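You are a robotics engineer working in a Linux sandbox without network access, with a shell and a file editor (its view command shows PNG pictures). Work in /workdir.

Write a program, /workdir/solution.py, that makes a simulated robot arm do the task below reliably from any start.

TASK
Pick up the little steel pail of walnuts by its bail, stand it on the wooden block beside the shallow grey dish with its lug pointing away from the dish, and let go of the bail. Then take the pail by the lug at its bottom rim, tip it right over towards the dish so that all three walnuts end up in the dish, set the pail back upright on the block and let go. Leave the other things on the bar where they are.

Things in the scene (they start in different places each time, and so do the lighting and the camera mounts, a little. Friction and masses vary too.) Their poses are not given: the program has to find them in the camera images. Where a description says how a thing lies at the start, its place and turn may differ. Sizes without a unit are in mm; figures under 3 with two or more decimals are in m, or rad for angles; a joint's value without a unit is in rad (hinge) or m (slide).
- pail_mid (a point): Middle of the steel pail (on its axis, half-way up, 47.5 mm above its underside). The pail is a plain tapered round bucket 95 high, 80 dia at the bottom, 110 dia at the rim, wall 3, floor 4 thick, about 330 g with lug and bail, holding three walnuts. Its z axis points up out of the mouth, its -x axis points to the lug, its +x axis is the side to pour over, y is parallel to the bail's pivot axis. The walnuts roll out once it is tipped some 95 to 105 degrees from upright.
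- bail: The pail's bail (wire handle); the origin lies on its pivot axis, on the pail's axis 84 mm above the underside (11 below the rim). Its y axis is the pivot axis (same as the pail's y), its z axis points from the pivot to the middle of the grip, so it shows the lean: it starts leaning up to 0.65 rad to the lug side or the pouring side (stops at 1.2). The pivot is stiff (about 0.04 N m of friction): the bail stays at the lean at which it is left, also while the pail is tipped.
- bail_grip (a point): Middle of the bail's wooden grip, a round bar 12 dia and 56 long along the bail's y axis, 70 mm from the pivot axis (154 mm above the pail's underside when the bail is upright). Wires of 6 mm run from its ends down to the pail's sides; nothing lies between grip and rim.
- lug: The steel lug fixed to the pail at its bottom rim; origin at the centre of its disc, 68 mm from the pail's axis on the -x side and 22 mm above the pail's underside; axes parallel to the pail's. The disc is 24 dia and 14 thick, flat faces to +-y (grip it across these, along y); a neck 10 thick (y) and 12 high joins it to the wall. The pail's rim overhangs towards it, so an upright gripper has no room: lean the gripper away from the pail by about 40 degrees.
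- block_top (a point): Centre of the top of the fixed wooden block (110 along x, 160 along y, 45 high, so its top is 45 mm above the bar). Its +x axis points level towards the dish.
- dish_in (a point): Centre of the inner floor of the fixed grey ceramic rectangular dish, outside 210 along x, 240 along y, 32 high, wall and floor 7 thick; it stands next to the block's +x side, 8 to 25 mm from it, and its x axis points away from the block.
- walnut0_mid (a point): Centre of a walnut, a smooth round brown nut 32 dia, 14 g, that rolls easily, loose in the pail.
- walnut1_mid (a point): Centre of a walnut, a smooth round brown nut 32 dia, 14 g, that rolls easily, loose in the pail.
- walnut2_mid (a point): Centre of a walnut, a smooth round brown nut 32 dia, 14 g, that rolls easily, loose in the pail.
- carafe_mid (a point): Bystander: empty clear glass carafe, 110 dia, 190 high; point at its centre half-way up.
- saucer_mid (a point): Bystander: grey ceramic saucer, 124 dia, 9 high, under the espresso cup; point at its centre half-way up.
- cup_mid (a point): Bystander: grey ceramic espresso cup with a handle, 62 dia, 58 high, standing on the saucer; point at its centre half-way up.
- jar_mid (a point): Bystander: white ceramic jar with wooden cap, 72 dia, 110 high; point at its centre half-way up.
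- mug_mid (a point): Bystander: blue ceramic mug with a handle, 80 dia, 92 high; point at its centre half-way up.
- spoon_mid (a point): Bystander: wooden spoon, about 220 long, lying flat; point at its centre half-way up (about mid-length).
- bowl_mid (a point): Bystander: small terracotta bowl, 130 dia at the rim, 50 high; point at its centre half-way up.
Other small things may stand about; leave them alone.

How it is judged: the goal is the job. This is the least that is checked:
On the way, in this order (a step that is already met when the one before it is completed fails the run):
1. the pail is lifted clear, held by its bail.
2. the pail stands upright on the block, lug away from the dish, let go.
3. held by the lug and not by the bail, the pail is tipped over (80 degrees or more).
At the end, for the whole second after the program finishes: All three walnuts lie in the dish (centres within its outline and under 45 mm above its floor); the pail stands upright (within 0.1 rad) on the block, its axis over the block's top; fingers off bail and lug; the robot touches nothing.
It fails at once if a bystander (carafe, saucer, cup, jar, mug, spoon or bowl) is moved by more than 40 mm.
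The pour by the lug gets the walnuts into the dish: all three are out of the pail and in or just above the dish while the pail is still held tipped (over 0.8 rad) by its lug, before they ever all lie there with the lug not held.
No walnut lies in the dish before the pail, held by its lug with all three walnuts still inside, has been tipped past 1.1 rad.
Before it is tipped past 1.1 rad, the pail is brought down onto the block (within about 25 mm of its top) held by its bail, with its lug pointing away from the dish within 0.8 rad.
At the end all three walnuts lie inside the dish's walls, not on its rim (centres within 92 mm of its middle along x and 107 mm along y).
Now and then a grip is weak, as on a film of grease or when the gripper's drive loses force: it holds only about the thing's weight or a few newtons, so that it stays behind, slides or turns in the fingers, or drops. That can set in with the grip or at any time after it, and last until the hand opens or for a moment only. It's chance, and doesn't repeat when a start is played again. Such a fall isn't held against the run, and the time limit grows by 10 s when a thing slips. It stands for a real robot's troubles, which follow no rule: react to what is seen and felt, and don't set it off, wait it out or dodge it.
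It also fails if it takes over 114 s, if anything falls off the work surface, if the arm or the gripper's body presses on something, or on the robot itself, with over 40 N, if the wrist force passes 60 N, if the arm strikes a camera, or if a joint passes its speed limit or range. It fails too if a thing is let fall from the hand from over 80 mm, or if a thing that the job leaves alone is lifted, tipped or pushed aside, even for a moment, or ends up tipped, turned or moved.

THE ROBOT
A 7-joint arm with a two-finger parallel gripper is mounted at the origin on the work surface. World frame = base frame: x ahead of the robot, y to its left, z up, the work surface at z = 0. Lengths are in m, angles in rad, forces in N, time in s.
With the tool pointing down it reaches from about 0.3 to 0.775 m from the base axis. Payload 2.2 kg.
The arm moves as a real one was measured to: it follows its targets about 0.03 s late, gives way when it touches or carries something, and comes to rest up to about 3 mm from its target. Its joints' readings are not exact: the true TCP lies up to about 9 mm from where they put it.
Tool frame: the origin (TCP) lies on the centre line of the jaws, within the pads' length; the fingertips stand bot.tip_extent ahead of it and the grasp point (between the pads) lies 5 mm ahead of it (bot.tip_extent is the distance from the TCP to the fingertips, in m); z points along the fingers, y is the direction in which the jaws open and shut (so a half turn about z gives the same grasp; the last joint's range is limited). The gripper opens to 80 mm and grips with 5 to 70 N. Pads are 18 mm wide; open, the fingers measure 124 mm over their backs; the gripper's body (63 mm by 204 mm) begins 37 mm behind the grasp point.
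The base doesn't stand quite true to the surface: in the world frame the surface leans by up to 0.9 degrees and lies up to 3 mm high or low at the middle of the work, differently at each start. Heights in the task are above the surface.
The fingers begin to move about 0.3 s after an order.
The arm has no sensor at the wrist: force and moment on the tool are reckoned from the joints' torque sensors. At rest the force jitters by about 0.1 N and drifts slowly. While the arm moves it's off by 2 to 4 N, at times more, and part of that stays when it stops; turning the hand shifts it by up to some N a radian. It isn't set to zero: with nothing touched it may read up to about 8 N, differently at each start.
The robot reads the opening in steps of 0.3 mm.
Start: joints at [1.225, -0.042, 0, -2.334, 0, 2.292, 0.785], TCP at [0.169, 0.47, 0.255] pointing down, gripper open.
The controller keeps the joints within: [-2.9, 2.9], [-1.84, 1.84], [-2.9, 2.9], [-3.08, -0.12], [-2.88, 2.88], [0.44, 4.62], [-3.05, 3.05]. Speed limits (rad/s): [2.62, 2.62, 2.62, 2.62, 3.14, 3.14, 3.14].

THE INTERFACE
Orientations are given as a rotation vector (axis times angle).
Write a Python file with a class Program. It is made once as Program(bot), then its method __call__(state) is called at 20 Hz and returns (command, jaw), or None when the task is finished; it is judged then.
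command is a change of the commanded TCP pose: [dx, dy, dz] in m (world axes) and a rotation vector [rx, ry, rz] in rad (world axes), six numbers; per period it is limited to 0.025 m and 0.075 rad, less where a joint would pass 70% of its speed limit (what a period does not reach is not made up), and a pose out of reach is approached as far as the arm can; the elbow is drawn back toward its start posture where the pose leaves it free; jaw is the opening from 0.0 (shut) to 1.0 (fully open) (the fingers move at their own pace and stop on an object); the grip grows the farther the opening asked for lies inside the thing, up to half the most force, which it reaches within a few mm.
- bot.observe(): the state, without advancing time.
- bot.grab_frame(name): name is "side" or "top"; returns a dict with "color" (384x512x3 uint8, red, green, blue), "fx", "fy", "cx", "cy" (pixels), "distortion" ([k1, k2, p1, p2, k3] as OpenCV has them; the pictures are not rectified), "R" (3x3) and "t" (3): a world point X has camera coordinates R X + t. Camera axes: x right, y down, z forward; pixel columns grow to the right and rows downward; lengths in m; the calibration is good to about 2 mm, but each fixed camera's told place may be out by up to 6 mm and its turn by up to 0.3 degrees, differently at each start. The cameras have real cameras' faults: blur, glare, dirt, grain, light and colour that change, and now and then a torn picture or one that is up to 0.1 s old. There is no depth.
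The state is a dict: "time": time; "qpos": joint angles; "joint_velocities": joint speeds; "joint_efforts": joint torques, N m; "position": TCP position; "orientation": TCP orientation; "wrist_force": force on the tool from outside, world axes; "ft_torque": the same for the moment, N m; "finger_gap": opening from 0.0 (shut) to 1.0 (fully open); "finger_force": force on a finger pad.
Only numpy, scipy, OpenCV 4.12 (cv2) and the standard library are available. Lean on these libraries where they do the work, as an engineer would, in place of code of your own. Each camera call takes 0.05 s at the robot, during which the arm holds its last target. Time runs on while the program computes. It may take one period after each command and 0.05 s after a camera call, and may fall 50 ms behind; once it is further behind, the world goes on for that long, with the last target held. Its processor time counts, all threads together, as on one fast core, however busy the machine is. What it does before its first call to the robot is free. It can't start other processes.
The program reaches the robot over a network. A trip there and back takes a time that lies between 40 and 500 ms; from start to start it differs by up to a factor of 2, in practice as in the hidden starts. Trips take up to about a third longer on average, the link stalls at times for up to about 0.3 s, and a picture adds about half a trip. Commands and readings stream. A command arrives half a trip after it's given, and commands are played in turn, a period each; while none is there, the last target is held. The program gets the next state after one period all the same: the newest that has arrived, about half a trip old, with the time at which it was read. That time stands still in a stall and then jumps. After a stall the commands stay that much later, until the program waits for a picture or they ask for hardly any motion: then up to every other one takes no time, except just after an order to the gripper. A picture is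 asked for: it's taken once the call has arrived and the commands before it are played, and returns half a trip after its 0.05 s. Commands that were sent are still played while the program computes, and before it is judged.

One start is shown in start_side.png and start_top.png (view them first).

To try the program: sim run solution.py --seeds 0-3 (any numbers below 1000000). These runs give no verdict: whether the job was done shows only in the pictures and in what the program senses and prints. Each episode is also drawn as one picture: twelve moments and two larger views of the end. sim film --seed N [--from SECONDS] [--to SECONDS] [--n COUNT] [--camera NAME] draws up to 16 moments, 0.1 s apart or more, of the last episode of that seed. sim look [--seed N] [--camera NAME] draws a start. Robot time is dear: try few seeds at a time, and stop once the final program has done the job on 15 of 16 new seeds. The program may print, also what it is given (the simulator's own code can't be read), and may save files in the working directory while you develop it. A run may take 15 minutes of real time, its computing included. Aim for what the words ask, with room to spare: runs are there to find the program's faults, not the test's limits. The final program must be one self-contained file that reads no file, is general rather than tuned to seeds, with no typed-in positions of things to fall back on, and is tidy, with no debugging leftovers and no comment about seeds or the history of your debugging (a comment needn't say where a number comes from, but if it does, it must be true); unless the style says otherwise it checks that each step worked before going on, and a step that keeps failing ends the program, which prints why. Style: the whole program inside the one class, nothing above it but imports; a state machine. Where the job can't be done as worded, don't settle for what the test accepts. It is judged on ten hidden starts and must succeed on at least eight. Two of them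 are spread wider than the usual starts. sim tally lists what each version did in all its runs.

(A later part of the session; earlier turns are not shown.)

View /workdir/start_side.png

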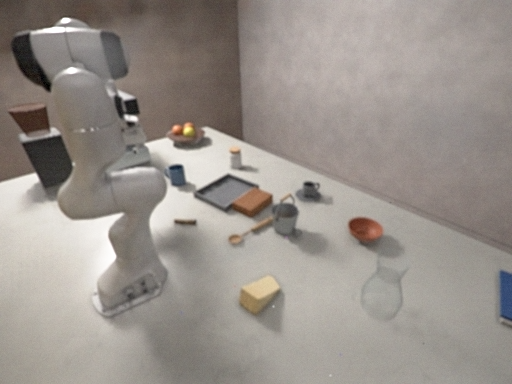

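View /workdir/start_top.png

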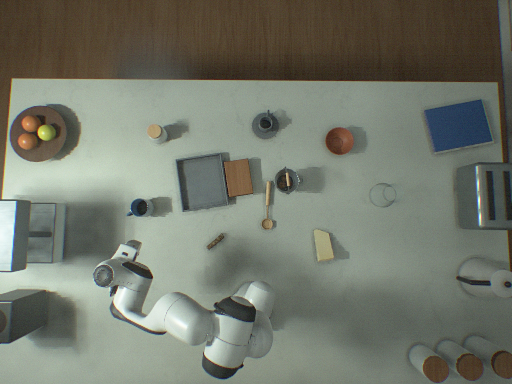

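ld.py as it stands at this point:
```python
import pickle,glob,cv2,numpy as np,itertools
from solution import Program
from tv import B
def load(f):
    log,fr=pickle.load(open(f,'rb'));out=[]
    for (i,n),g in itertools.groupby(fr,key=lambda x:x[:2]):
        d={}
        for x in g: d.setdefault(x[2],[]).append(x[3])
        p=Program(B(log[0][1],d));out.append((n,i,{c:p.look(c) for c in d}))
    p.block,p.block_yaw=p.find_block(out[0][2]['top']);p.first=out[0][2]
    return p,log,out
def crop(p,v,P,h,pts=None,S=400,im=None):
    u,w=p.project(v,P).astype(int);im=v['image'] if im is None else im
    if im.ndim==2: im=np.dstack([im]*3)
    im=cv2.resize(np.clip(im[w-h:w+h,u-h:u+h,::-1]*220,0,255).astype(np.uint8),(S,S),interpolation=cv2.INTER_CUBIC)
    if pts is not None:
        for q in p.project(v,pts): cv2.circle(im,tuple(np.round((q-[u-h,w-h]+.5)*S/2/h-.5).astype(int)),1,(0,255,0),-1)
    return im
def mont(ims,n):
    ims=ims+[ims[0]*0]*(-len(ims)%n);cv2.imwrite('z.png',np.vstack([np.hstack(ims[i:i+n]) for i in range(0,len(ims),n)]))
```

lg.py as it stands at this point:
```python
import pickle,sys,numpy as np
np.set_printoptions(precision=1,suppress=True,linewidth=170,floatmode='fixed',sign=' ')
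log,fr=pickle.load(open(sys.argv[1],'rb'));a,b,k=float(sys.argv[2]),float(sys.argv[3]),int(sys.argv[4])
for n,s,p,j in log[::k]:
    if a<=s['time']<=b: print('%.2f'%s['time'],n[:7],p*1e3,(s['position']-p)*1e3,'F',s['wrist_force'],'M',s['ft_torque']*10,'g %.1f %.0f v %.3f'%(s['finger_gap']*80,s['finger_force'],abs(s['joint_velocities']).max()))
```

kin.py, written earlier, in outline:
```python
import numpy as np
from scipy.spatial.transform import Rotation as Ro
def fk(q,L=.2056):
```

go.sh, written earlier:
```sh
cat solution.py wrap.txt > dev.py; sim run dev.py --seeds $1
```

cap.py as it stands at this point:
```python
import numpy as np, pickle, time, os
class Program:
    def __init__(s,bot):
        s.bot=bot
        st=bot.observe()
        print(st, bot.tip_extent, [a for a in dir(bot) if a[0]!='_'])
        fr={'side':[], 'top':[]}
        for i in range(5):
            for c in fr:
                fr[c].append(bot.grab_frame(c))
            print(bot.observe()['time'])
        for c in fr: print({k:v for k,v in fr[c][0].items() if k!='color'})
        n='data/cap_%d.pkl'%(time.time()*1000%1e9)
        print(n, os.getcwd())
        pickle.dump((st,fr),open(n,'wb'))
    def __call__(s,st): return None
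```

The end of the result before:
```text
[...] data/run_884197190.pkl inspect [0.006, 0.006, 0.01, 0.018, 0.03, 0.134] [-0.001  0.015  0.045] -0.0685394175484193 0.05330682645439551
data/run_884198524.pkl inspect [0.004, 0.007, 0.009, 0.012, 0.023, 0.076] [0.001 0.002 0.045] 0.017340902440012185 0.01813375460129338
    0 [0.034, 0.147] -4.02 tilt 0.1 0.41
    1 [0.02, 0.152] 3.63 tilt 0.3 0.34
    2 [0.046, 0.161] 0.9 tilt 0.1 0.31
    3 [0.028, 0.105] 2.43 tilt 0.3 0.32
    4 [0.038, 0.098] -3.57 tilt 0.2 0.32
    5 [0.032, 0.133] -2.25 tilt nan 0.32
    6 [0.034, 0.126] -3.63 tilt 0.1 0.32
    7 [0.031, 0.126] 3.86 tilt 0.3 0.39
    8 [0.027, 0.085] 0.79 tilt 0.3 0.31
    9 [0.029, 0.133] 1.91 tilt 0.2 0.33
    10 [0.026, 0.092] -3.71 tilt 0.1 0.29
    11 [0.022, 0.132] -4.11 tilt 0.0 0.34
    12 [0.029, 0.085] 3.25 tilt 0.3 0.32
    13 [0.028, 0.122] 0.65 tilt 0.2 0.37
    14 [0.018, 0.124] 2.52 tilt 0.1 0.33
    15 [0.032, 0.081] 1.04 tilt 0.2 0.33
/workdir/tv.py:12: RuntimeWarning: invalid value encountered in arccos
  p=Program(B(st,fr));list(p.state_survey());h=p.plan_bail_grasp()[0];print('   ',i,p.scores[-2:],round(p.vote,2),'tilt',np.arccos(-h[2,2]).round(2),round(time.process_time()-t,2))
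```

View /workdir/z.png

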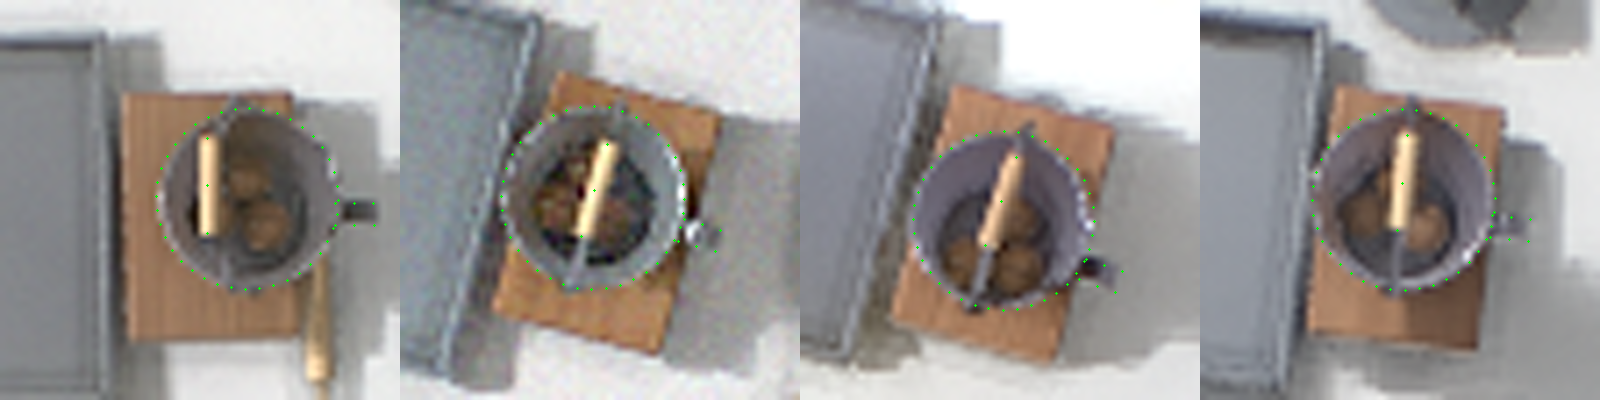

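```bash
cd /workdir; sh go.sh 2-5
```

```text
seed 2: ran (64.26 s, 0.75 s of it while the program computed)
  peaks (forces smoothed over 0.04 s; joint_speed as a share of its limit): {'wrist_N': 24.16, 'joint_speed': 0.68}
  printed:
    data/run_886861979.pkl
    [0.0 survey] [0.4528 0.0183 0.    ] 1.33 [0. 0. 0.] 0.9
    off [0. 0. 0.] pail (array([-0.2515,  0.0068,  0.    ]), array([-0.13  , -0.2586]))
    [0.0 touch_block] off [-0.0048 -0.0038  0.0031] pail (array([-0.2515,  0.0068,  0.    ]), array([-0.13  , -0.2586]))
    [18.4 grasp_bail] bail gap 0.0110 35
    [22.8 carry] down True [-0.0002  0.0008  0.0019] 0.01101913043478261
    [29.9 inspect] placed [0.009, 0.01, 0.013, 0.019, 0.023, 0.134] 1.7 -0.022 [-0.0001  0.0004  0.0019]
    off [-0.0048 -0.0039  0.0031] pail (array([-0.0005, -0.    ,  0.045 ]), array([0.    , 0.0186]))
    [33.0 grasp_lug] lug gap 0.0138 35
    [41.8 pour] back 0.013773913043478261 [-0.0001  0.0005  0.001 ]
    [55.9 verify] off [-0.0048 -0.0039  0.0031] pail (array([-0.0015, -0.0005,  0.045 ]), array([0.0086, 0.032 ]))
seed 3: ran (75.94 s, 0.69 s of it while the program computed)
  peaks (forces smoothed over 0.04 s; joint_speed as a share of its limit): {'wrist_N': 17.7, 'joint_speed': 0.7}
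  printed:
    data/run_886871207.pkl
    [0.0 survey] [0.5477 0.0154 0.    ] 1.61 [0. 0. 0.] 2.5
    off [0. 0. 0.] pail (array([-0.4126,  0.1055,  0.    ]), array([1.381, 0.514]))
    [0.0 touch_block] off [0.0044 0.0022 0.0026] pail (array([-0.4126,  0.1055,  0.    ]), array([1.381, 0.514]))
    [21.7 grasp_bail] bail gap 0.0110 35
    [29.5 carry] down True [-0.001  -0.0002  0.0045] 0.01101913043478261
    [38.0 inspect] placed [0.006, 0.011, 0.011, 0.011, 0.03, 0.119] -0.6 -3.159 [ 0.0005 -0.0013  0.0045]
    off [0.0044 0.0027 0.0026] pail (array([-0.0022,  0.0023,  0.045 ]), array([ 0.    , -0.0233]))
    [41.3 grasp_lug] lug gap 0.0138 35
    [51.8 pour] back 0.013773913043478261 [-0.001   0.0001  0.0017]
    [66.0 verify] off [0.0044 0.0027 0.0026] pail (array([-0.0035,  0.0029,  0.045 ]), array([-0.0089,  0.0409]))
seed 4: ran (74.24 s, 0.67 s of it while the program computed)
  peaks (forces smoothed over 0.04 s; joint_speed as a share of its limit): {'wrist_N': 18.65, 'joint_speed': 0.51}
  printed:
    data/run_886877190.pkl
    [0.0 survey] [ 0.6411 -0.0626  0.    ] 1.31 [0.   0.   0.15] -2.4
    off [0. 0. 0.] pail (array([-0.2482,  0.0405,  0.    ]), array([ 3.1199, -0.0057]))
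    [0.0 touch_block] off [ 0.0106 -0.0029  0.0088] pail (array([-0.2482,  0.0405,  0.    ]), array([ 3.1199, -0.0057]))
    [21.8 grasp_bail] bail gap 0.0110 35
    [26.2 carry] down True [ 0.0005  0.0012 -0.0018] 0.01101913043478261
    [36.0 inspect] placed [0.005, 0.006, 0.01, 0.022, 0.024, 0.099] 2.9 -0.052 [ 0.0004  0.0071 -0.0018]
    off [ 0.0107 -0.0025  0.0088] pail (array([-0.    , -0.0072,  0.045 ]), array([0.    , 0.0129]))
    [39.6 grasp_lug] lug gap 0.0138 35
    [50.3 pour] back 0.013773913043478261 [-0.0005  0.0004  0.0008]
    [64.5 verify] off [ 0.0107 -0.0025  0.0088] pail (array([-0.0012, -0.0098,  0.045 ]), array([-0.0265,  0.0344]))
seed 5: ran (72.73 s, 0.69 s of it while the program computed)
  peaks (forces smoothed over 0.04 s; joint_speed as a share of its limit): {'wrist_N': 18.84, 'joint_speed': 0.59}
  printed:
    data/run_886868524.pkl
    [0.0 survey] [ 0.5917 -0.0324  0.    ] 1.44 [0. 0. 0.] -3.7
    off [0. 0. 0.] pail (array([-0.2176,  0.0503,  0.    ]), array([-1.8529,  0.2324]))
    [0.0 touch_block] off [ 0.0061 -0.0038  0.0042] pail (array([-0.2176,  0.0503,  0.    ]), array([-1.8529,  0.2324]))
    [21.5 grasp_bail] bail gap 0.0110 35
    [26.2 carry] down True [0.0004 0.0005 0.0028] 0.01101913043478261
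    [34.2 inspect] placed [0.003, 0.01, 0.013, 0.015, 0.02, 0.084] -0.5 -3.106 [0.0003 0.0039 0.003 ]
    off [ 0.0061 -0.0035  0.0042] pail (array([-0.0051, -0.0045,  0.045 ]), array([ 0.    , -0.0773]))
    [37.5 grasp_lug] lug gap 0.0138 35
    [48.3 pour] back 0.013773913043478261 [-0.0006  0.0005  0.0003]
    [62.7 verify] off [ 0.0061 -0.0035  0.0042] pail (array([-0.0073, -0.0057,  0.045 ]), array([ 3.0927, -0.1128]))
seed 2 drawn, picture: /workdir/pics/film_26_2.png
seed 3 drawn, picture: /workdir/pics/film_26_3.png
seed 4 drawn, picture: /workdir/pics/film_26_4.png
seed 5 drawn, picture: /workdir/pics/film_26_5.png
4 run
```

```bash
cd /workdir; cat > t3.py <<'E'
from ld import *
import sys
ims=[]
for f in sorted(sum([glob.glob(a) for a in sys.argv[1:]],[])):
    p,log,o=load(f);print(f)
    for c in ('top','side'): ims.append(crop(p,o[-1][2][c],p.block+p.turn('z',p.block_yaw)@[.1,0,.04],52,S=360))
mont(ims,4)
E
python3 t3.py 'data/run_8868*'; python3 lg.py data/run_886861979.pkl 4 19 4;python3 lg.py data/run_886861979.pkl 41 56 4; sim film --seed 2 --from 43 --to 50.5 --n 16
```

View /workdir/z.png

```text
data/run_886861979.pkl
data/run_886868524.pkl
data/run_886871207.pkl
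data/run_886877190.pkl
4.06 touch_b [ 369.9  150.2  193.6] [-48.3  78.1  15.0] F [ 0.3  0.4 -2.8] M [ 0.5  1.2  0.1] g 0.5 0 v 0.936
4.25 touch_b [ 403.9   96.2  183.4] [-46.2  70.8  15.2] F [ 0.8 -0.2 -2.4] M [ 0.6  2.2  0.1] g 0.5 0 v 0.928
4.44 touch_b [ 430.3   54.1  175.4] [-38.2  57.8  11.8] F [ 0.5  0.1 -1.8] M [-0.3  0.9  0.3] g 0.5 0 v 0.898
4.66 touch_b [ 447.1   27.4  170.3] [-23.7  34.9   7.7] F [-0.4 -0.2 -2.3] M [ 0.0  1.1 -0.0] g 0.5 0 v 0.755
4.73 touch_b [ 452.8   18.3  168.6] [-20.9  30.8   6.7] F [ 0.4  0.0 -1.5] M [-0.3  1.0  0.3] g 0.5 0 v 0.662
5.03 touch_b [ 449.0   17.4  160.5] [-0.5  7.0  9.7] F [-0.7  1.3 -3.1] M [ 1.5  2.5  0.2] g 0.5 0 v 0.094
5.26 touch_b [ 438.9   15.2  139.1] [ 13.7   1.0  29.4] F [-0.2 -1.4 -2.0] M [-0.4  1.0 -0.5] g 0.5 0 v 0.189
5.46 touch_b [ 426.1   12.3  111.8] [ 20.1   5.9  45.4] F [ 0.5 -0.6 -1.5] M [ 1.5  1.4 -0.8] g 0.5 0 v 0.335
5.62 touch_b [ 415.0    9.8   88.0] [ 21.6   4.6  48.1] F [ 0.4 -1.1 -0.8] M [ 0.3  0.6 -0.6] g 0.5 0 v 0.439
5.83 touch_b [ 409.4    8.6   76.1] [ 14.1   3.7  32.4] F [-0.0 -1.1 -0.6] M [ 0.6  0.4 -0.9] g 0.5 0 v 0.461
6.06 touch_b [ 409.2    8.5   75.6] [ 2.8  1.0  7.1] F [ 0.4 -0.5 -2.4] M [ 0.5  1.9  0.0] g 0.5 0 v 0.261
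6.25 touch_b [ 409.2    8.5   75.6] [-0.1  0.3 -0.1] F [ 1.1 -1.0 -2.1] M [ 0.5  1.9 -0.3] g 0.5 0 v 0.119
6.44 touch_b [ 409.2    8.5   75.6] [ 0.0  0.5 -0.3] F [ 0.6 -1.0 -1.7] M [ 0.9  1.6 -0.6] g 0.5 0 v 0.101
6.65 touch_b [ 409.2    8.5   75.6] [ 0.2  0.3 -0.3] F [ 0.1 -1.0 -1.9] M [ 0.6  1.3 -0.6] g 0.5 0 v 0.096
6.85 touch_b [ 409.2    8.5   73.5] [ 0.3  0.4  1.8] F [ 0.6 -1.1 -2.0] M [ 0.7  1.6 -0.6] g 0.5 0 v 0.092
7.06 touch_b [ 409.2    8.5   70.7] [ 0.3  0.4  4.6] F [ 0.5 -1.0 -1.9] M [ 0.7  1.4 -0.7] g 0.5 0 v 0.091
7.26 touch_b [ 409.2    8.5   67.9] [ 0.1  0.6  6.3] F [-1.0 -0.4 -1.4] M [ 0.4  0.7 -0.6] g 0.5 0 v 0.091
7.45 touch_b [ 409.2    8.5   65.1] [-0.4  0.5  5.7] F [ 0.0 -0.0 -2.2] M [ 0.3  1.3  0.0] g 0.5 0 v 0.081
7.66 touch_b [ 409.2    8.5   62.3] [-0.6  0.5  5.9] F [ 0.0 -0.9 -2.4] M [ 0.9  1.7 -0.7] g 0.5 0 v 0.082
7.85 touch_b [ 409.2    8.5   59.5] [-0.6  0.5  5.8] F [-0.3 -0.1 -1.9] M [ 0.4  1.2 -0.2] g 0.5 0 v 0.074
8.04 touch_b [ 409.2    8.5   56.7] [-0.6  0.5  6.0] F [ 0.7 -0.2 -1.4] M [ 0.3  1.3 -0.0] g 0.5 0 v 0.067
8.26 touch_b [ 409.1    8.5   62.8] [-0.5  0.4 -1.2] F [-5.8 -0.7 10.4] M [-0.7 11.5 -0.3] g 0.5 6 v 0.064
8.45 touch_b [ 408.6    8.9   77.5] [ -0.1  -0.0 -16.0] F [-9.3 -1.2 21.9] M [-1.1 20.8 -0.1] g 0.5 12 v 0.059
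8.65 touch_b [ 406.9    1.9   78.7] [  2.8   7.8 -14.8] F [ 0.2 -1.2 -3.0] M [ 0.8  1.3 -0.9] g 0.5 0 v 0.151
8.83 touch_b [400.9 -23.3  78.7] [  9.6  33.2   1.9] F [ 0.4 -0.4 -0.1] M [ 0.4  1.1 -0.2] g 0.5 0 v 0.244
9.06 touch_b [394.9 -48.5  78.7] [10.8 46.8 -0.1] F [ 0.4  1.7 -1.9] M [ 1.2  1.6  0.7] g 0.5 0 v 0.308
9.26 touch_b [393.3 -55.6  76.9] [  6.5  22.7   1.2] F [ 0.3 -0.5 -3.0] M [ 0.2  2.0 -0.1] g 0.5 0 v 0.367
9.46 touch_b [393.3 -55.6  54.4] [  1.0   1.7  24.2] F [ 0.0 -1.1 -1.1] M [-0.5  1.2 -0.3] g 0.5 0 v 0.152
9.62 touch_b [393.3 -55.6  52.7] [ 0.2 -0.4 25.0] F [-0.3 -0.3  0.1] M [-0.1  0.5 -0.1] g 0.5 0 v 0.111
9.84 touch_b [393.3 -55.6  52.7] [-1.7  0.6 -3.0] F [-0.4 -0.6 -4.3] M [ 0.4  1.6 -0.4] g 0.5 0 v 0.326
10.06 touch_b [393.3 -55.6  52.7] [ 1.6  0.6  1.3] F [ 0.0 -0.2 -1.9] M [ 0.7  1.6 -0.3] g 0.5 0 v 0.084
10.26 touch_b [393.3 -55.6  52.7] [ 0.0  0.4  0.8] F [ 0.1 -1.1 -2.9] M [ 0.9  2.3 -0.7] g 0.5 0 v 0.044
10.46 touch_b [393.8 -53.5  52.7] [-0.4 -1.5  0.8] F [ 0.4 -1.0 -2.9] M [ 0.9  2.2 -0.6] g 0.5 0 v 0.030
10.64 touch_b [394.4 -50.8  52.7] [-1.1 -4.2  0.8] F [ 0.2 -1.2 -3.0] M [ 0.9  2.3 -0.7] g 0.5 0 v 0.029
10.85 touch_b [395.1 -48.1  52.7] [-1.3 -4.2  0.7] F [-0.4 -2.0 -2.5] M [ 1.4  1.5 -1.6] g 0.5 0 v 0.063
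11.06 touch_b [395.8 -45.4  52.7] [-1.5 -4.4  0.8] F [ 0.2 -1.7 -2.8] M [ 1.1  2.0 -1.1] g 0.5 0 v 0.052
11.22 touch_b [396.5 -42.6  52.7] [-1.6 -5.0  0.9] F [-0.2 -0.9 -1.7] M [ 0.7  1.0 -0.9] g 0.5 0 v 0.056
11.46 touch_b [397.1 -39.9  52.7] [-1.5 -4.6  1.0] F [-1.1 -1.4 -1.8] M [ 0.8  0.8 -1.3] g 0.5 0 v 0.052
11.62 touch_b [397.8 -37.2  52.7] [-1.6 -5.0  1.1] F [ 0.2 -0.4 -2.7] M [ 0.6  1.8 -0.4] g 0.5 0 v 0.052
11.86 touch_b [398.5 -34.5  52.7] [-1.5 -4.6  1.1] F [ 0.2 -0.8 -2.1] M [ 0.7  1.7 -0.5] g 0.5 0 v 0.050
12.02 touch_b [397.4 -38.9  52.7] [-0.3  0.1  1.0] F [-1.1 -6.6 -0.3] M [-10.3   4.5  -0.6] g 0.5 3 v 0.029
12.26 touch_b [395.7 -44.6  72.2] [  1.4   6.0 -18.5] F [ -2.9 -11.6   1.0] M [-20.4   8.8  -0.1] g 0.5 5 v 0.026
12.43 touch_b [394.8 -45.7  78.7] [  2.4   6.7 -24.9] F [-0.2 -1.6 -2.8] M [ 0.4  2.4 -0.9] g 0.5 0 v 0.039
12.63 touch_b [391.9 -39.0  78.7] [ 6.5 -5.5 -3.6] F [-0.0 -1.9 -1.4] M [ 0.5  1.0 -1.1] g 0.5 0 v 0.592
12.86 touch_b [386.4 -26.5  78.7] [  7.1 -18.6   0.9] F [ 0.3 -1.4 -2.4] M [ 0.4  1.7 -0.6] g 0.5 0 v 0.500
13.06 touch_b [379.1  -9.8  78.7] [ 12.5 -26.2  -0.5] F [ 0.9 -1.8 -2.5] M [ 1.3  1.6 -0.8] g 0.5 0 v 0.988
13.25 touch_b [ 370.9    9.0   78.7] [ 14.4 -31.7  -0.3] F [ 0.1 -0.9 -1.1] M [ 0.7  0.7 -0.5] g 0.5 0 v 1.377
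13.44 touch_b [ 362.8   27.5   78.7] [ 15.2 -33.3  -0.4] F [ 0.1 -0.7 -1.8] M [ 1.3  0.5 -0.3] g 0.5 0 v 1.606
13.64 touch_b [ 355.9   43.3   78.7] [ 13.7 -30.0  -0.3] F [ 0.7 -1.4 -1.8] M [ 2.0  0.6 -0.1] g 0.5 0 v 1.654
13.85 touch_b [ 351.0   54.5   78.7] [ 10.3 -22.0  -0.3] F [-0.6 -2.0 -1.8] M [ 2.4 -0.3 -0.7] g 0.5 0 v 1.458
14.04 touch_b [ 348.8   59.5   78.7] [  6.2 -12.5  -0.3] F [-0.6 -0.6 -2.5] M [ 2.6 -0.7 -0.5] g 0.5 0 v 1.100
14.26 touch_b [ 348.7   59.7   65.7] [ 1.7 -2.1 12.8] F [-0.9 -1.7 -2.7] M [ 3.3 -1.2 -0.3] g 0.5 0 v 0.551
14.45 touch_b [ 348.7   59.7   52.7] [  0.4   0.8  25.8] F [-0.6 -1.5 -2.1] M [ 2.4 -1.3 -0.2] g 0.5 0 v 0.012
14.66 touch_b [ 348.7   59.7   52.7] [-2.1  0.2  8.6] F [-1.3 -0.5 -1.5] M [ 1.5 -0.7 -0.6] g 0.5 0 v 0.691
14.84 touch_b [ 348.7   59.7   52.7] [ 0.7  0.3 -3.4] F [-1.3 -1.5 -3.0] M [ 2.4 -2.0 -0.8] g 0.5 0 v 0.152
15.06 touch_b [ 348.7   59.7   52.7] [ 0.2  0.8  1.0] F [-1.6  0.2 -2.4] M [ 1.8 -1.5 -1.1] g 0.5 0 v 0.017
15.25 touch_b [ 348.7   59.7   52.7] [-0.1  0.5  0.8] F [-1.5 -0.2 -2.4] M [ 2.0 -1.8 -1.2] g 0.5 0 v 0.016
15.46 touch_b [ 351.4   59.1   52.7] [-2.7  1.1  0.8] F [-1.4  0.0 -2.0] M [ 1.6 -1.3 -0.9] g 0.5 0 v 0.015
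15.66 touch_b [ 354.2   58.4   52.7] [-5.3  1.6  0.9] F [-1.7  0.1 -2.2] M [ 1.7 -1.2 -1.1] g 0.5 0 v 0.026
15.86 touch_b [ 356.9   57.7   52.7] [-4.9  1.4  1.2] F [-2.0  0.0 -1.8] M [ 1.5 -1.7 -1.4] g 0.5 0 v 0.035
16.06 touch_b [ 359.6   57.1   52.7] [-5.0  1.6  1.0] F [-2.3 -0.6 -1.0] M [ 1.3 -1.5 -1.5] g 0.5 0 v 0.043
16.22 touch_b [ 362.3   56.4   52.7] [-5.5  1.7  1.1] F [-1.1 -1.8 -1.6] M [ 2.2 -1.2 -0.3] g 0.5 0 v 0.038
16.44 touch_b [ 365.0   55.7   52.7] [-5.2  1.6  1.0] F [-1.1 -0.1 -2.7] M [ 2.1 -1.5 -0.7] g 0.5 0 v 0.038
16.65 touch_b [ 367.7   55.0   52.7] [-5.1  1.6  1.0] F [-1.8 -0.9 -2.3] M [ 2.3 -1.6 -1.0] g 0.5 0 v 0.039
16.79 touch_b [ 370.5   54.4   52.7] [-5.9  1.9  1.0] F [-2.0 -1.8 -2.8] M [ 2.9 -1.9 -1.0] g 0.5 0 v 0.039
17.06 touch_b [ 373.2   53.7   52.7] [-6.7  2.1  0.9] F [-5.9 -0.6  0.7] M [ 4.8  6.9 -0.8] g 0.5 2 v 0.025
17.19 touch_b [ 362.6   56.5   65.7] [  4.0  -0.8 -12.1] F [-9.8  0.2  4.1] M [ 5.6 14.1 -1.0] g 0.5 4 v 0.033
17.45 touch_b [ 359.5   57.4   79.7] [  6.9  -1.6 -26.3] F [-2.8 -1.0 -3.1] M [ 2.5  0.6 -1.0] g 0.5 1 v 0.104
17.66 touch_b [ 375.6   50.6  103.9] [-12.5   7.2 -33.3] F [-1.0 -1.5 -2.4] M [ 2.3 -1.6 -0.5] g 0.5 0 v 0.737
17.86 touch_b [ 405.8   38.0  149.3] [-45.5  20.0 -64.0] F [-3.8 -1.0 -3.8] M [ 2.9 -0.6 -1.5] g 0.5 0 v 0.120
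18.06 touch_b [ 436.0   25.3  194.8] [-50.6  23.5 -80.7] F [-1.5 -0.5 -2.9] M [ 2.3 -1.6 -0.9] g 0.5 0 v 0.980
18.26 touch_b [ 452.1   18.6  218.9] [-35.8  16.0 -52.2] F [-1.2 -0.1 -2.3] M [ 2.2 -1.6 -1.0] g 0.5 0 v 0.819
18.43 grasp_b [ 449.4    7.1  220.6] [ -7.6  17.2 -18.1] F [-0.7 -1.0 -1.1] M [ 1.8 -2.4 -0.9] g 0.5 0 v 0.586
18.66 grasp_b [435.6 -38.9 223.0] [18.5 57.6 -1.4] F [-0.6 -1.3 -1.8] M [ 2.8 -2.2 -0.4] g 0.5 0 v 0.016
18.86 grasp_b [ 414.9 -107.7  226.7] [ 33.1 107.2  -7.0] F [-0.8  2.1 -2.3] M [ 3.7 -2.2 -1.0] g 0.5 0 v 0.407
18.97 grasp_b [ 393.4 -179.1  230.5] [ 46.6 148.4  -8.1] F [-0.6  0.8 -2.8] M [ 2.7 -2.1 -0.9] g 2.5 0 v 0.605
41.10 grasp_l [430.9 -54.6  73.1] [ 0.9  0.3 -0.5] F [-1.0 -0.7 -2.8] M [-8.2  3.9 -0.7] g 64.1 0 v 0.155
41.31 grasp_l [430.9 -54.6  73.1] [ 0.9  0.3 -0.5] F [-0.7 -0.4 -2.7] M [-8.2  3.9 -0.6] g 49.1 0 v 0.142
41.52 grasp_l [430.9 -54.6  73.1] [ 0.9  0.3 -0.5] F [-0.6 -0.9 -2.9] M [-8.0  4.0 -0.7] g 28.5 0 v 0.133
41.72 grasp_l [430.9 -54.6  73.1] [ 0.8  0.4 -0.4] F [-0.9 -0.5 -3.3] M [-9.3  2.7 -0.7] g 13.8 35 v 0.125
41.92 pour [430.9 -54.6  74.7] [ 0.8  0.3 -2.1] F [-1.6 -0.8 -2.3] M [-8.2  3.0 -0.6] g 13.8 35 v 0.115
42.12 pour [430.9 -54.6  76.2] [ 0.8  0.3 -3.6] F [-1.7 -0.7 -2.4] M [-8.7  2.9 -0.5] g 13.8 35 v 0.111
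42.31 pour [431.0 -54.3  77.5] [ 0.7  0.0 -4.3] F [-0.6 -0.4 -4.3] M [-13.3   3.3  -1.4] g 13.8 35 v 0.094
42.48 pour [431.2 -53.5  80.6] [-0.2 -1.0 -6.5] F [ 0.9 -0.7 -5.9] M [-16.0   5.7   0.0] g 13.8 35 v 0.092
42.72 pour [431.5 -52.2  85.2] [ -0.1  -2.3 -10.0] F [-0.6 -1.0 -6.6] M [-14.9   5.7  -0.7] g 13.8 35 v 0.128
42.91 pour [432.0 -50.1  91.4] [ -0.4  -3.5 -13.0] F [-1.1 -0.8 -6.3] M [-14.9   5.2  -1.2] g 13.8 35 v 0.188
43.12 pour [432.8 -47.0  98.9] [ -0.9  -6.0 -15.5] F [-0.5 -0.8 -8.3] M [-14.2   6.3  -0.8] g 13.8 35 v 0.289
43.32 pour [433.8 -42.8 107.4] [ -1.2  -7.5 -17.5] F [ 0.2 -1.2 -7.6] M [-13.1   5.9  -0.7] g 13.8 35 v 0.419
43.52 pour [435.2 -37.1 116.5] [ -1.8 -10.0 -18.9] F [-0.2 -1.1 -7.1] M [-12.1   5.2  -0.7] g 13.8 35 v 0.574
43.72 pour [437.0 -30.0 125.8] [ -2.3 -12.4 -19.6] F [ 0.2 -0.6 -6.1] M [-11.0   4.1  -0.3] g 13.8 35 v 0.785
43.80 pour [439.2 -21.3 135.0] [ -3.9 -18.6 -25.0] F [-0.1 -1.2 -6.9] M [-9.7  4.3 -0.9] g 13.8 35 v 0.888
44.10 pour [441.7 -11.0 143.5] [ -4.1 -17.4 -19.5] F [-0.2 -0.6 -7.4] M [-6.5  3.8 -0.5] g 13.8 35 v 1.251
44.29 pour [ 444.6    0.6  150.9] [ -5.0 -20.4 -18.2] F [ 0.2 -2.2 -6.2] M [-3.8  1.6 -1.9] g 13.8 35 v 1.363
44.50 pour [ 447.7   13.2  156.9] [ -7.2 -22.2 -15.8] F [ 0.0 -2.1 -6.6] M [-0.5  2.0 -1.7] g 13.8 35 v 1.218
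44.72 pour [ 451.1   26.6  161.2] [ -7.8 -24.0 -11.4] F [-0.2 -1.8 -6.7] M [ 2.2  1.0 -1.3] g 13.8 35 v 0.951
44.91 pour [ 454.4   40.1  163.7] [ -8.9 -25.3  -7.6] F [ 0.0 -2.0 -7.2] M [ 5.4  1.3 -1.4] g 13.8 35 v 0.736
45.12 pour [ 457.7   53.6  164.4] [ -8.6 -25.1  -4.7] F [-0.9  0.2 -7.4] M [ 7.6  0.1 -0.0] g 13.8 35 v 0.682
45.31 pour [ 460.9   66.4  164.5] [ -8.6 -24.9  -2.5] F [-0.2 -0.8 -6.0] M [10.5 -1.3 -0.8] g 13.8 35 v 0.680
45.49 pour [ 463.9   78.4  164.1] [ -8.4 -24.8  -1.8] F [-0.1 -1.4 -6.2] M [12.4 -0.7 -1.5] g 13.8 35 v 0.662
45.72 pour [ 466.6   89.3  162.6] [ -7.5 -21.0  -0.5] F [ 0.5 -0.7 -6.2] M [14.3 -1.2 -0.8] g 13.8 35 v 0.631
45.90 pour [ 469.0   98.9  160.2] [ -7.0 -19.8   1.4] F [-0.4 -1.5 -6.2] M [16.6 -2.1 -1.3] g 13.8 35 v 0.556
46.11 pour [ 471.0  107.1  159.9] [ -6.1 -16.6   0.1] F [-0.4  0.2 -5.7] M [17.4 -2.8 -0.7] g 13.8 35 v 0.478
46.31 pour [ 472.7  113.6  159.8] [ -5.0 -13.6  -2.1] F [-0.3 -0.6 -6.2] M [18.7 -2.2 -1.3] g 13.8 35 v 0.406
46.52 pour [ 473.9  118.6  160.1] [ -4.0 -10.6  -3.3] F [-0.2 -1.3 -7.0] M [19.7 -2.4 -1.0] g 13.8 35 v 0.330
46.72 pour [ 474.7  122.1  159.4] [-3.2 -7.4 -2.7] F [-0.4 -0.5 -6.8] M [20.6 -2.9 -0.5] g 13.8 35 v 0.252
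46.92 pour [ 475.2  124.0  159.3] [-1.8 -4.7 -2.0] F [-0.2 -0.8 -6.3] M [20.9 -3.2 -0.8] g 13.8 35 v 0.185
47.11 pour [ 475.3  124.4  159.3] [-0.8 -2.2 -3.1] F [-0.9 -0.6 -7.3] M [21.3 -2.7 -0.6] g 13.8 35 v 0.157
47.32 pour [ 475.3  124.4  159.3] [-0.0 -0.1 -2.9] F [ 0.2 -0.9 -5.5] M [21.6 -3.9 -0.9] g 13.8 35 v 0.126
47.51 pour [ 475.3  124.4  159.3] [-0.2  0.2 -2.2] F [-0.7 -1.3 -6.0] M [21.4 -3.5 -1.1] g 13.8 35 v 0.106
47.70 pour [ 475.3  124.4  159.3] [ 0.1  0.3 -2.0] F [-0.1 -0.6 -6.4] M [21.4 -3.2 -0.7] g 13.8 35 v 0.101
47.88 pour [ 475.3  124.4  159.3] [ 0.2  0.4 -2.1] F [ 0.0 -0.2 -6.4] M [21.3 -3.2 -0.3] g 13.8 35 v 0.090
48.12 pour [ 475.3  124.4  159.3] [ 0.4  0.6 -1.9] F [ 0.6 -0.1 -6.4] M [21.3 -3.1 -0.3] g 13.8 35 v 0.081
48.30 pour [ 475.3  124.4  159.3] [ 0.4  0.6 -2.0] F [ 0.6 -0.3 -6.6] M [21.3 -2.9 -0.4] g 13.8 35 v 0.073
48.52 pour [ 475.1  123.6  159.2] [ 0.6  1.3 -1.9] F [ 0.8 -0.5 -6.2] M [21.3 -3.1 -0.6] g 13.8 35 v 0.065
48.72 pour [ 474.6  121.3  159.5] [ 1.2  3.6 -2.2] F [ 1.0 -0.6 -6.4] M [21.4 -3.0 -0.7] g 13.8 35 v 0.057
48.92 pour [ 473.6  117.5  160.2] [ 2.5  7.0 -3.9] F [ 0.1  1.1 -5.8] M [21.3 -3.8  0.8] g 13.8 35 v 0.097
49.11 pour [ 472.3  112.1  159.6] [ 3.6 10.1 -3.2] F [-0.0  1.2 -7.0] M [20.9 -2.8  0.8] g 13.8 35 v 0.169
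49.32 pour [ 470.6  105.2  160.0] [ 4.3 13.4 -2.2] F [-0.2  0.7 -6.8] M [20.3 -2.6  0.5] g 13.8 35 v 0.248
49.52 pour [ 468.4   96.7  160.9] [ 4.9 16.7 -3.8] F [ 0.6  1.8 -5.3] M [20.2 -3.8  1.2] g 13.8 35 v 0.317
49.70 pour [ 466.0   86.7  163.1] [ 6.1 19.9 -5.3] F [ 1.1  1.7 -6.3] M [19.0 -2.6  1.1] g 13.8 35 v 0.369
49.92 pour [ 463.2   75.5  164.4] [ 6.6 21.9 -5.6] F [ 0.7  0.7 -7.1] M [18.5 -2.0  0.3] g 13.8 35 v 0.419
50.11 pour [ 460.2   63.2  164.4] [ 7.4 24.4 -2.7] F [ 0.7  1.1 -6.0] M [16.8 -2.4  0.7] g 13.8 35 v 0.475
50.30 pour [ 456.9   50.2  164.4] [ 7.8 26.3 -1.6] F [ 0.4  1.4 -6.4] M [15.3 -1.8  1.1] g 13.8 35 v 0.530
50.52 pour [ 453.6   36.8  163.2] [ 7.8 26.1 -0.1] F [ 0.8  1.1 -5.9] M [13.2 -1.4  0.9] g 13.8 35 v 0.579
50.71 pour [ 450.2   23.2  160.3] [  7.9  26.9   2.9] F [-0.2  0.1 -6.8] M [11.7 -0.8 -0.1] g 13.8 35 v 0.592
50.92 pour [ 446.9   10.0  155.5] [  7.4  25.6   6.5] F [ 0.5  1.1 -5.7] M [ 8.6 -0.4  0.8] g 13.8 35 v 0.627
51.10 pour [443.9  -2.4 149.2] [  7.1  25.3   9.9] F [ 0.4  0.0 -5.9] M [ 6.6  0.1  0.1] g 13.8 35 v 0.623
51.32 pour [441.1 -13.7 141.4] [  6.0  21.9  12.4] F [-0.6  1.2 -5.8] M [ 3.2  0.5  0.7] g 13.8 35 v 0.769
51.52 pour [438.6 -23.6 132.7] [  4.9  18.7  14.4] F [ 1.6  0.8 -5.9] M [ 0.5  2.2  0.9] g 13.8 35 v 1.038
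51.72 pour [436.5 -31.9 123.5] [  3.2  16.2  16.8] F [-0.1  0.0 -6.1] M [-1.7  2.3  0.1] g 13.8 35 v 1.296
51.92 pour [434.9 -38.7 114.1] [  1.8  13.4  17.3] F [-0.1 -0.1 -4.7] M [-4.6  1.5 -0.3] g 13.8 35 v 1.384
52.09 pour [433.6 -44.0 105.2] [  0.8  11.5  17.8] F [ 0.9 -0.3 -4.9] M [-6.0  3.2  0.1] g 13.8 35 v 1.222
52.32 pour [432.6 -47.9  96.9] [  0.1   8.0  15.6] F [-1.1 -0.9 -3.9] M [-8.3  2.5 -0.6] g 13.8 35 v 0.930
52.52 pour [431.9 -50.7  89.8] [-0.4  5.8 13.9] F [ 0.1 -1.0 -4.2] M [-9.9  3.4 -0.5] g 13.8 35 v 0.685
52.71 pour [431.4 -52.6  83.9] [-0.7  4.1 11.9] F [-0.2 -1.2 -4.5] M [-10.6   4.0  -0.5] g 13.8 35 v 0.499
52.91 pour [431.1 -53.7  79.6] [-1.0  2.6  9.1] F [-0.1 -1.1 -3.9] M [-11.7   3.8  -0.4] g 13.8 35 v 0.347
53.11 pour [431.0 -54.4  77.0] [-1.1  1.5  6.0] F [-0.4 -0.1 -3.9] M [-12.6   4.1   0.3] g 13.8 35 v 0.237
53.31 pour [430.9 -54.6  76.0] [-1.2  0.6  2.8] F [-0.7  0.3 -3.9] M [-12.9   4.1   0.5] g 13.8 35 v 0.183
53.51 pour [430.9 -54.6  73.3] [-1.2 -0.0  3.0] F [-0.1 -1.1 -5.5] M [-11.6   5.5  -0.0] g 13.8 35 v 0.142
53.71 pour [430.9 -54.6  73.1] [-1.1  0.0  2.4] F [-0.4 -0.3 -4.0] M [-13.8   4.0  -0.3] g 13.8 35 v 0.097
53.90 pour [430.9 -54.6  73.1] [-0.7  0.3  1.1] F [-1.1 -1.0 -0.9] M [-7.6  2.7  0.6] g 13.8 35 v 0.103
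54.12 pour [430.9 -54.6  73.1] [-0.1  0.5  1.0] F [-1.2 -1.6 -1.7] M [-7.8  3.4  0.2] g 13.8 35 v 0.082
54.30 pour [430.9 -54.6  73.1] [ 0.1  0.6  0.9] F [-1.6 -1.0 -1.6] M [-7.9  3.0  0.2] g 13.8 35 v 0.082
54.50 pour [430.9 -54.6  73.1] [ 0.2  0.5  0.8] F [-1.2 -1.1 -1.6] M [-7.8  3.6  0.6] g 13.8 35 v 0.072
54.72 pour [430.9 -54.6  73.1] [ 0.1  0.5  0.8] F [-1.2 -1.5 -1.9] M [-8.0  3.5  0.4] g 13.8 35 v 0.069
54.91 pour [430.9 -54.6  73.1] [ 0.5  0.6  0.9] F [-0.7 -1.0 -2.1] M [-8.3  3.4 -1.1] g 28.5 0 v 0.068
55.12 pour [430.9 -54.6  73.1] [ 0.6  0.5  0.9] F [-0.9 -1.0 -1.8] M [-8.5  3.3 -1.3] g 47.8 0 v 0.066
55.32 pour [430.8 -55.1  73.8] [ 0.7  1.1  0.2] F [-1.3 -0.8 -1.9] M [-8.6  3.1 -1.1] g 50.1 0 v 0.056
55.48 pour [427.9 -66.6  88.0] [  3.6  12.6 -13.9] F [-1.3 -0.8 -1.7] M [-8.6  3.1 -1.1] g 50.1 0 v 0.055
55.67 pour [423.6 -83.9 109.2] [  7.8  29.7 -35.1] F [-0.7 -0.5 -1.8] M [-8.4  3.2 -0.9] g 50.1 0 v 0.051
55.86 pour [421.6 -92.0 119.1] [  9.3  29.7 -38.1] F [ 0.1 -0.9 -3.2] M [-8.3  3.7 -1.3] g 50.1 0 v 0.304
picture: /workdir/pics/part_1_2.png
```

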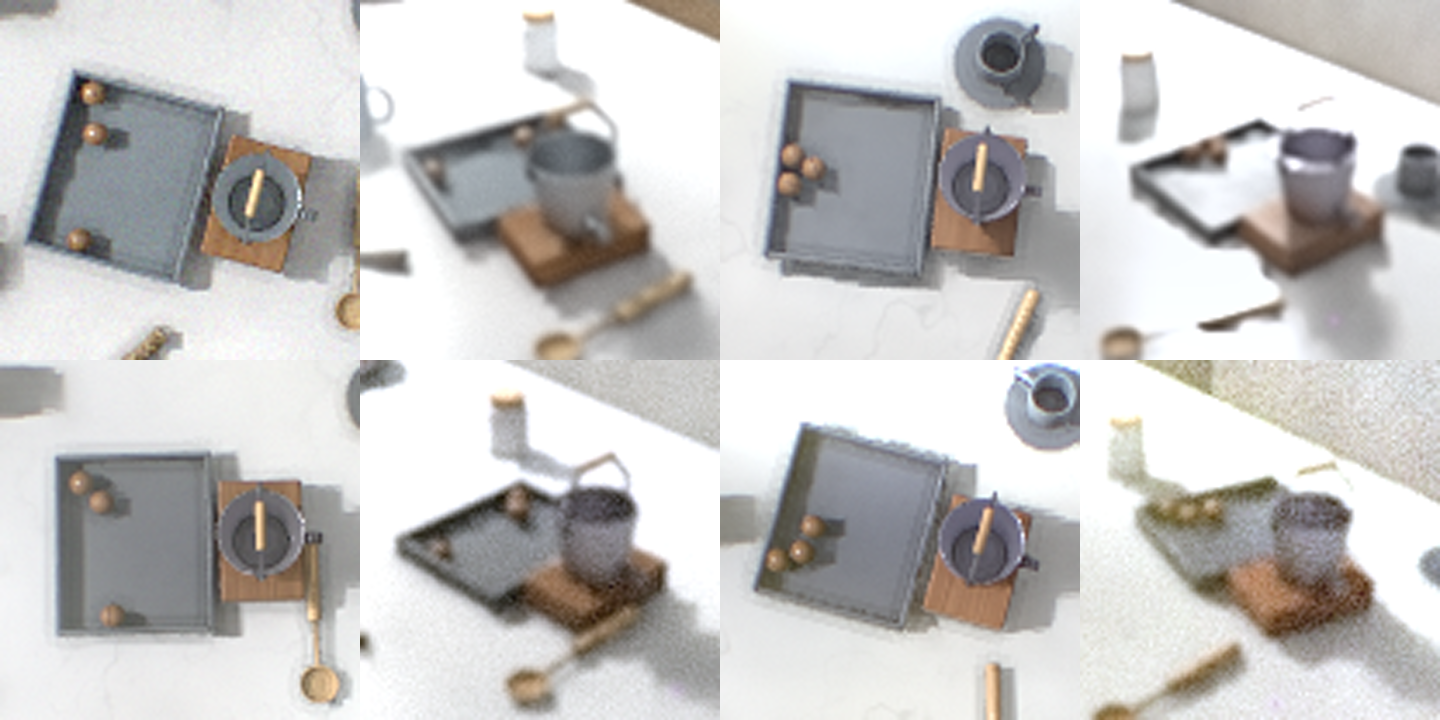

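View /workdir/pics/part_1_2.png

```bash
cd /workdir; cat > t4.py <<'E'
from ld import *
import kin
np.set_printoptions(precision=2,suppress=True,linewidth=170)
for f in sorted(glob.glob('data/run_8868*'))[:2]:
    p,log,o=load(f);ff=np.array([l[1]['finger_force'] for l in log if l[0]=='touch_block']);print(ff[ff>0])
kin.K=.003
for x in (.36,.43,.55,.68,.75):
  for y in (-.12,.25):
    for yaw in (1.05,1.57,2.1):
        p.block=np.array([x,y,0]);p.block_yaw=yaw;p.full_tilt=np.radians(112);pl=p.plan_pour()
        path=p.pour_path((p.block+p.turn('z',yaw)@[0,pl[0],.045],yaw+pl[1],0),pl[2],p.full_tilt*p.ramp(5.5))
        q=kin.go(kin.Q0,path[0][0]+[0,0,.15],p.hand(yaw,.3));q=kin.go(q,*path[0]);Q=[q]
        for a in path: Q.append(kin.go(Q[-1],*a,n=2))
        Q=np.array(Q);print(x,y,yaw,pl,'stretch %.3f'%max(p.follow(path)),'v %.2f'%(abs(np.diff(Q,axis=0))*20/np.array([2.62]*4+[3.14]*3)).max(),Q.min(0)[3:],Q.max(0)[3:])
E
python3 t4.py; sed -i "s/range(5)/range(4)/; s/(time.time()\*1000%1e9)/(2e8+abs(st['wrist_force'][0])*1e9%1e6)/" cap.py; sim run cap.py --seeds 16-39 | grep -c pkl
```

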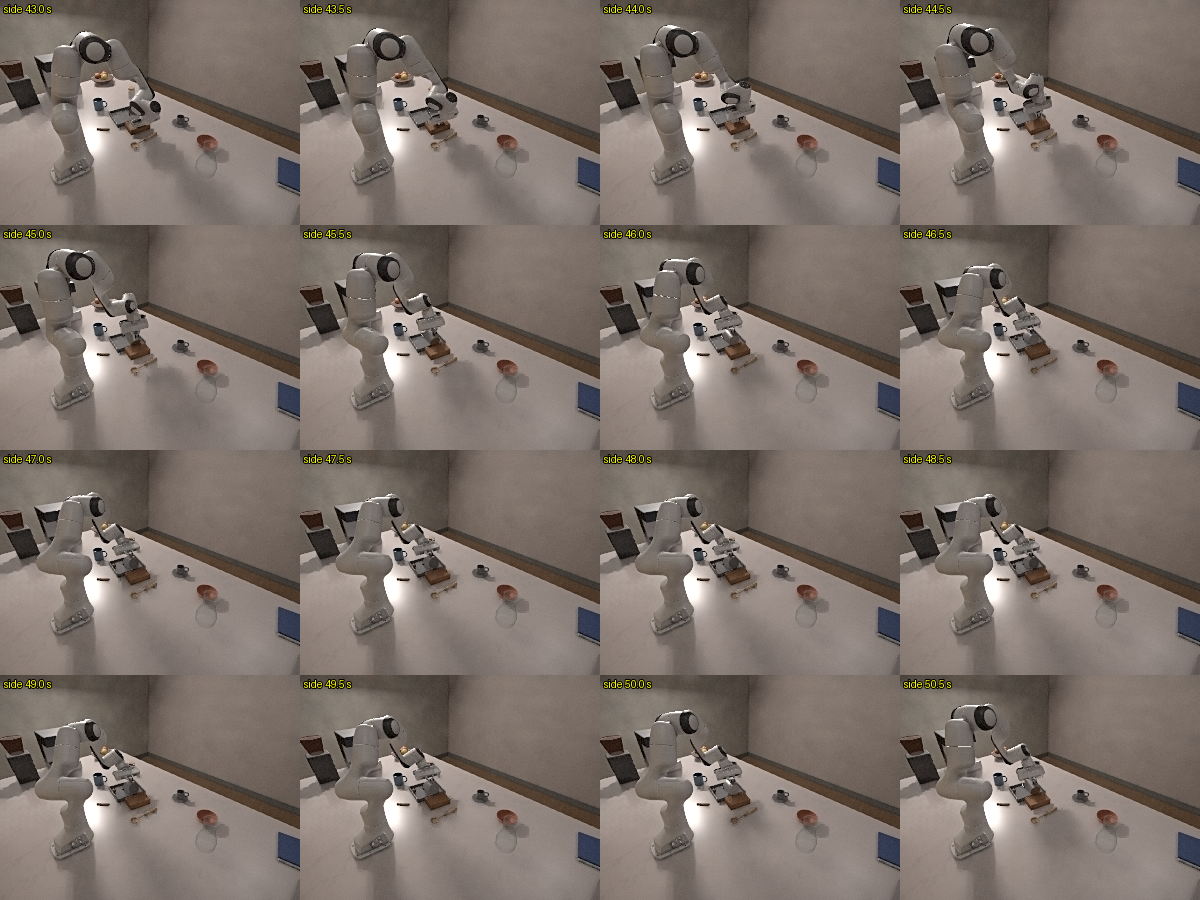

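```text
[ 3.07  4.82  5.86  7.3   8.74  9.01 11.68  3.15  0.71  1.67  2.16  2.72  3.49  4.18  4.8   5.32  5.67  4.75  0.2   0.22  0.4   1.58  2.17  2.7   3.48  4.03  4.03  5.71
  6.43  5.4   0.62]
[2.93 2.13 3.12 4.41 5.45 6.36 7.31 8.23 9.15 2.54 2.16 0.83 0.87 1.05 1.97 2.8  3.25 3.73 4.19 4.66 4.89 5.28 5.75 5.73 0.07 0.61 1.41 2.   2.58 2.86 3.52 4.23 4.85
 5.69 6.32 6.63 7.05 1.04]
0.36 -0.12 1.05 [0. 0. 0.] stretch 0.474 v 0.29 [-2.79 -0.68  1.61 -0.86] [-2.14 -0.47  2.71  0.24]
0.36 -0.12 1.57 [0. 0. 0.] stretch 0.410 v 0.30 [-2.76 -1.11  1.79 -1.15] [-2.39 -0.47  2.52  0.4 ]
0.36 -0.12 2.1 [0. 0. 0.] stretch 0.479 v 0.28 [-3.01 -1.72  1.86 -1.43] [-2.13 -0.53  2.51  0.53]
0.36 0.25 1.05 [0.  0.  0.3] stretch 0.659 v 0.73 [-2.97 -0.31  1.11 -0.37] [-1.28  0.25  3.81  0.26]
0.36 0.25 1.57 [0. 0. 0.] stretch 0.613 v 0.33 [-2.79 -1.08  0.76 -1.17] [-1.45  0.41  3.11  0.72]
0.36 0.25 2.1 [0. 0. 0.] stretch 0.489 v 0.40 [-2.61 -0.8   1.56 -1.95] [-2.06  1.11  2.66  0.29]
0.43 -0.12 1.05 [0. 0. 0.] stretch 0.539 v 0.26 [-2.6  -1.19  0.94 -0.84] [-1.8  -0.36  2.71  0.59]
0.43 -0.12 1.57 [0. 0. 0.] stretch 0.462 v 0.27 [-2.55 -1.41  1.21 -1.12] [-2.21 -0.41  2.42  0.49]
0.43 -0.12 2.1 [0. 0. 0.] stretch 0.538 v 0.26 [-2.81 -1.7   1.81 -1.41] [-1.9  -0.5   2.49  0.48]
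0.43 0.25 1.05 [0.  0.  0.6] stretch 0.653 v 0.38 [-2.78 -1.4   0.79 -0.77] [-1.23  0.42  3.65  0.49]
0.43 0.25 1.57 [0. 0. 0.] stretch 0.649 v 0.39 [-2.5  -0.47  1.23 -1.8 ] [-1.34  1.5   2.68  0.14]
0.43 0.25 2.1 [0. 0. 0.] stretch 0.514 v 0.33 [-2.41 -0.84  1.63 -1.85] [-1.96  0.99  2.59  0.2 ]
0.55 -0.12 1.05 [0. 0. 0.] stretch 0.653 v 0.22 [-2.24 -1.43  0.85 -0.75] [-1.23 -0.29  2.66  0.36]
0.55 -0.12 1.57 [0. 0. 0.] stretch 0.560 v 0.28 [-2.21 -0.82  1.81 -1.86] [-1.76  0.96  2.54  0.05]
0.55 -0.12 2.1 [0. 0. 0.] stretch 0.644 v 0.45 [-2.46 -1.56  1.57 -2.03] [-1.36  0.65  2.83  0.37]
0.55 0.25 1.05 [0.  0.  0.9] stretch 0.669 v 0.36 [-2.26 -0.69  1.61 -1.61] [-1.19  1.85  2.73 -0.19]
0.55 0.25 1.57 [0.  0.  0.3] stretch 0.663 v 0.25 [-2.11 -0.66  1.49 -1.6 ] [-1.23  1.25  2.51 -0.1 ]
0.55 0.25 2.1 [0. 0. 0.] stretch 0.578 v 0.24 [-2.02 -0.86  1.73 -1.67] [-1.7   0.81  2.45  0.02]
0.68 -0.12 1.05 [0.  0.  0.6] stretch 0.656 v 0.20 [-1.72 -0.7   1.92 -1.47] [-1.28  1.2   2.29 -0.27]
0.68 -0.12 1.57 [0. 0. 0.] stretch 0.673 v 0.18 [-1.68 -0.71  1.73 -1.56] [-1.15  0.84  2.32 -0.18]
0.68 -0.12 2.1 [ 0.02 -0.3   0.  ] stretch 0.704 v 0.24 [-1.98 -1.    1.53 -1.63] [-0.85  0.72  2.53  0.02]
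0.68 0.25 1.05 [0.02 0.3  0.9 ] stretch 0.693 v 0.20 [-1.8  -0.8   1.9  -1.31] [-0.97  1.12  2.51 -0.38]
0.68 0.25 1.57 [0.   0.   0.75] stretch 0.659 v 0.18 [-1.59 -0.89  2.01 -1.32] [-1.25  0.94  2.31 -0.27]
0.68 0.25 2.1 [ 0.01 -0.1   0.  ] stretch 0.678 v 0.16 [-1.52 -0.75  1.67 -1.41] [-1.12  0.66  2.23 -0.2 ]
0.75 -0.12 1.05 [0.  0.  0.9] stretch 0.665 v 0.17 [-1.4  -0.8   2.11 -1.29] [-1.21  1.07  2.36 -0.35]
0.75 -0.12 1.57 [ 0.02 -0.2   0.3 ] stretch 0.679 v 0.16 [-1.44 -0.73  1.85 -1.39] [-1.1   0.89  2.21 -0.26]
0.75 -0.12 2.1 [ 0.02 -0.3   0.  ] stretch 0.767 v 824.33 [   6.88  -47.08 -176.81 -114.54] [178.98  94.66 -13.01  24.04]
0.75 0.25 1.05 [0.02 0.3  0.9 ] stretch 0.748 v 175.57 [ -3.63 -17.24   1.34  -7.77] [10.26  0.9  26.71 -0.54]
0.75 0.25 1.57 [0.01 0.   0.9 ] stretch 0.686 v 0.16 [-1.25 -0.91  2.04 -1.17] [-1.08  0.79  2.32 -0.36]
0.75 0.25 2.1 [ 0.02 -0.3   0.3 ] stretch 0.699 v 0.14 [-1.21 -0.76  1.77 -1.23] [-0.92  0.66  2.09 -0.31]
24
```

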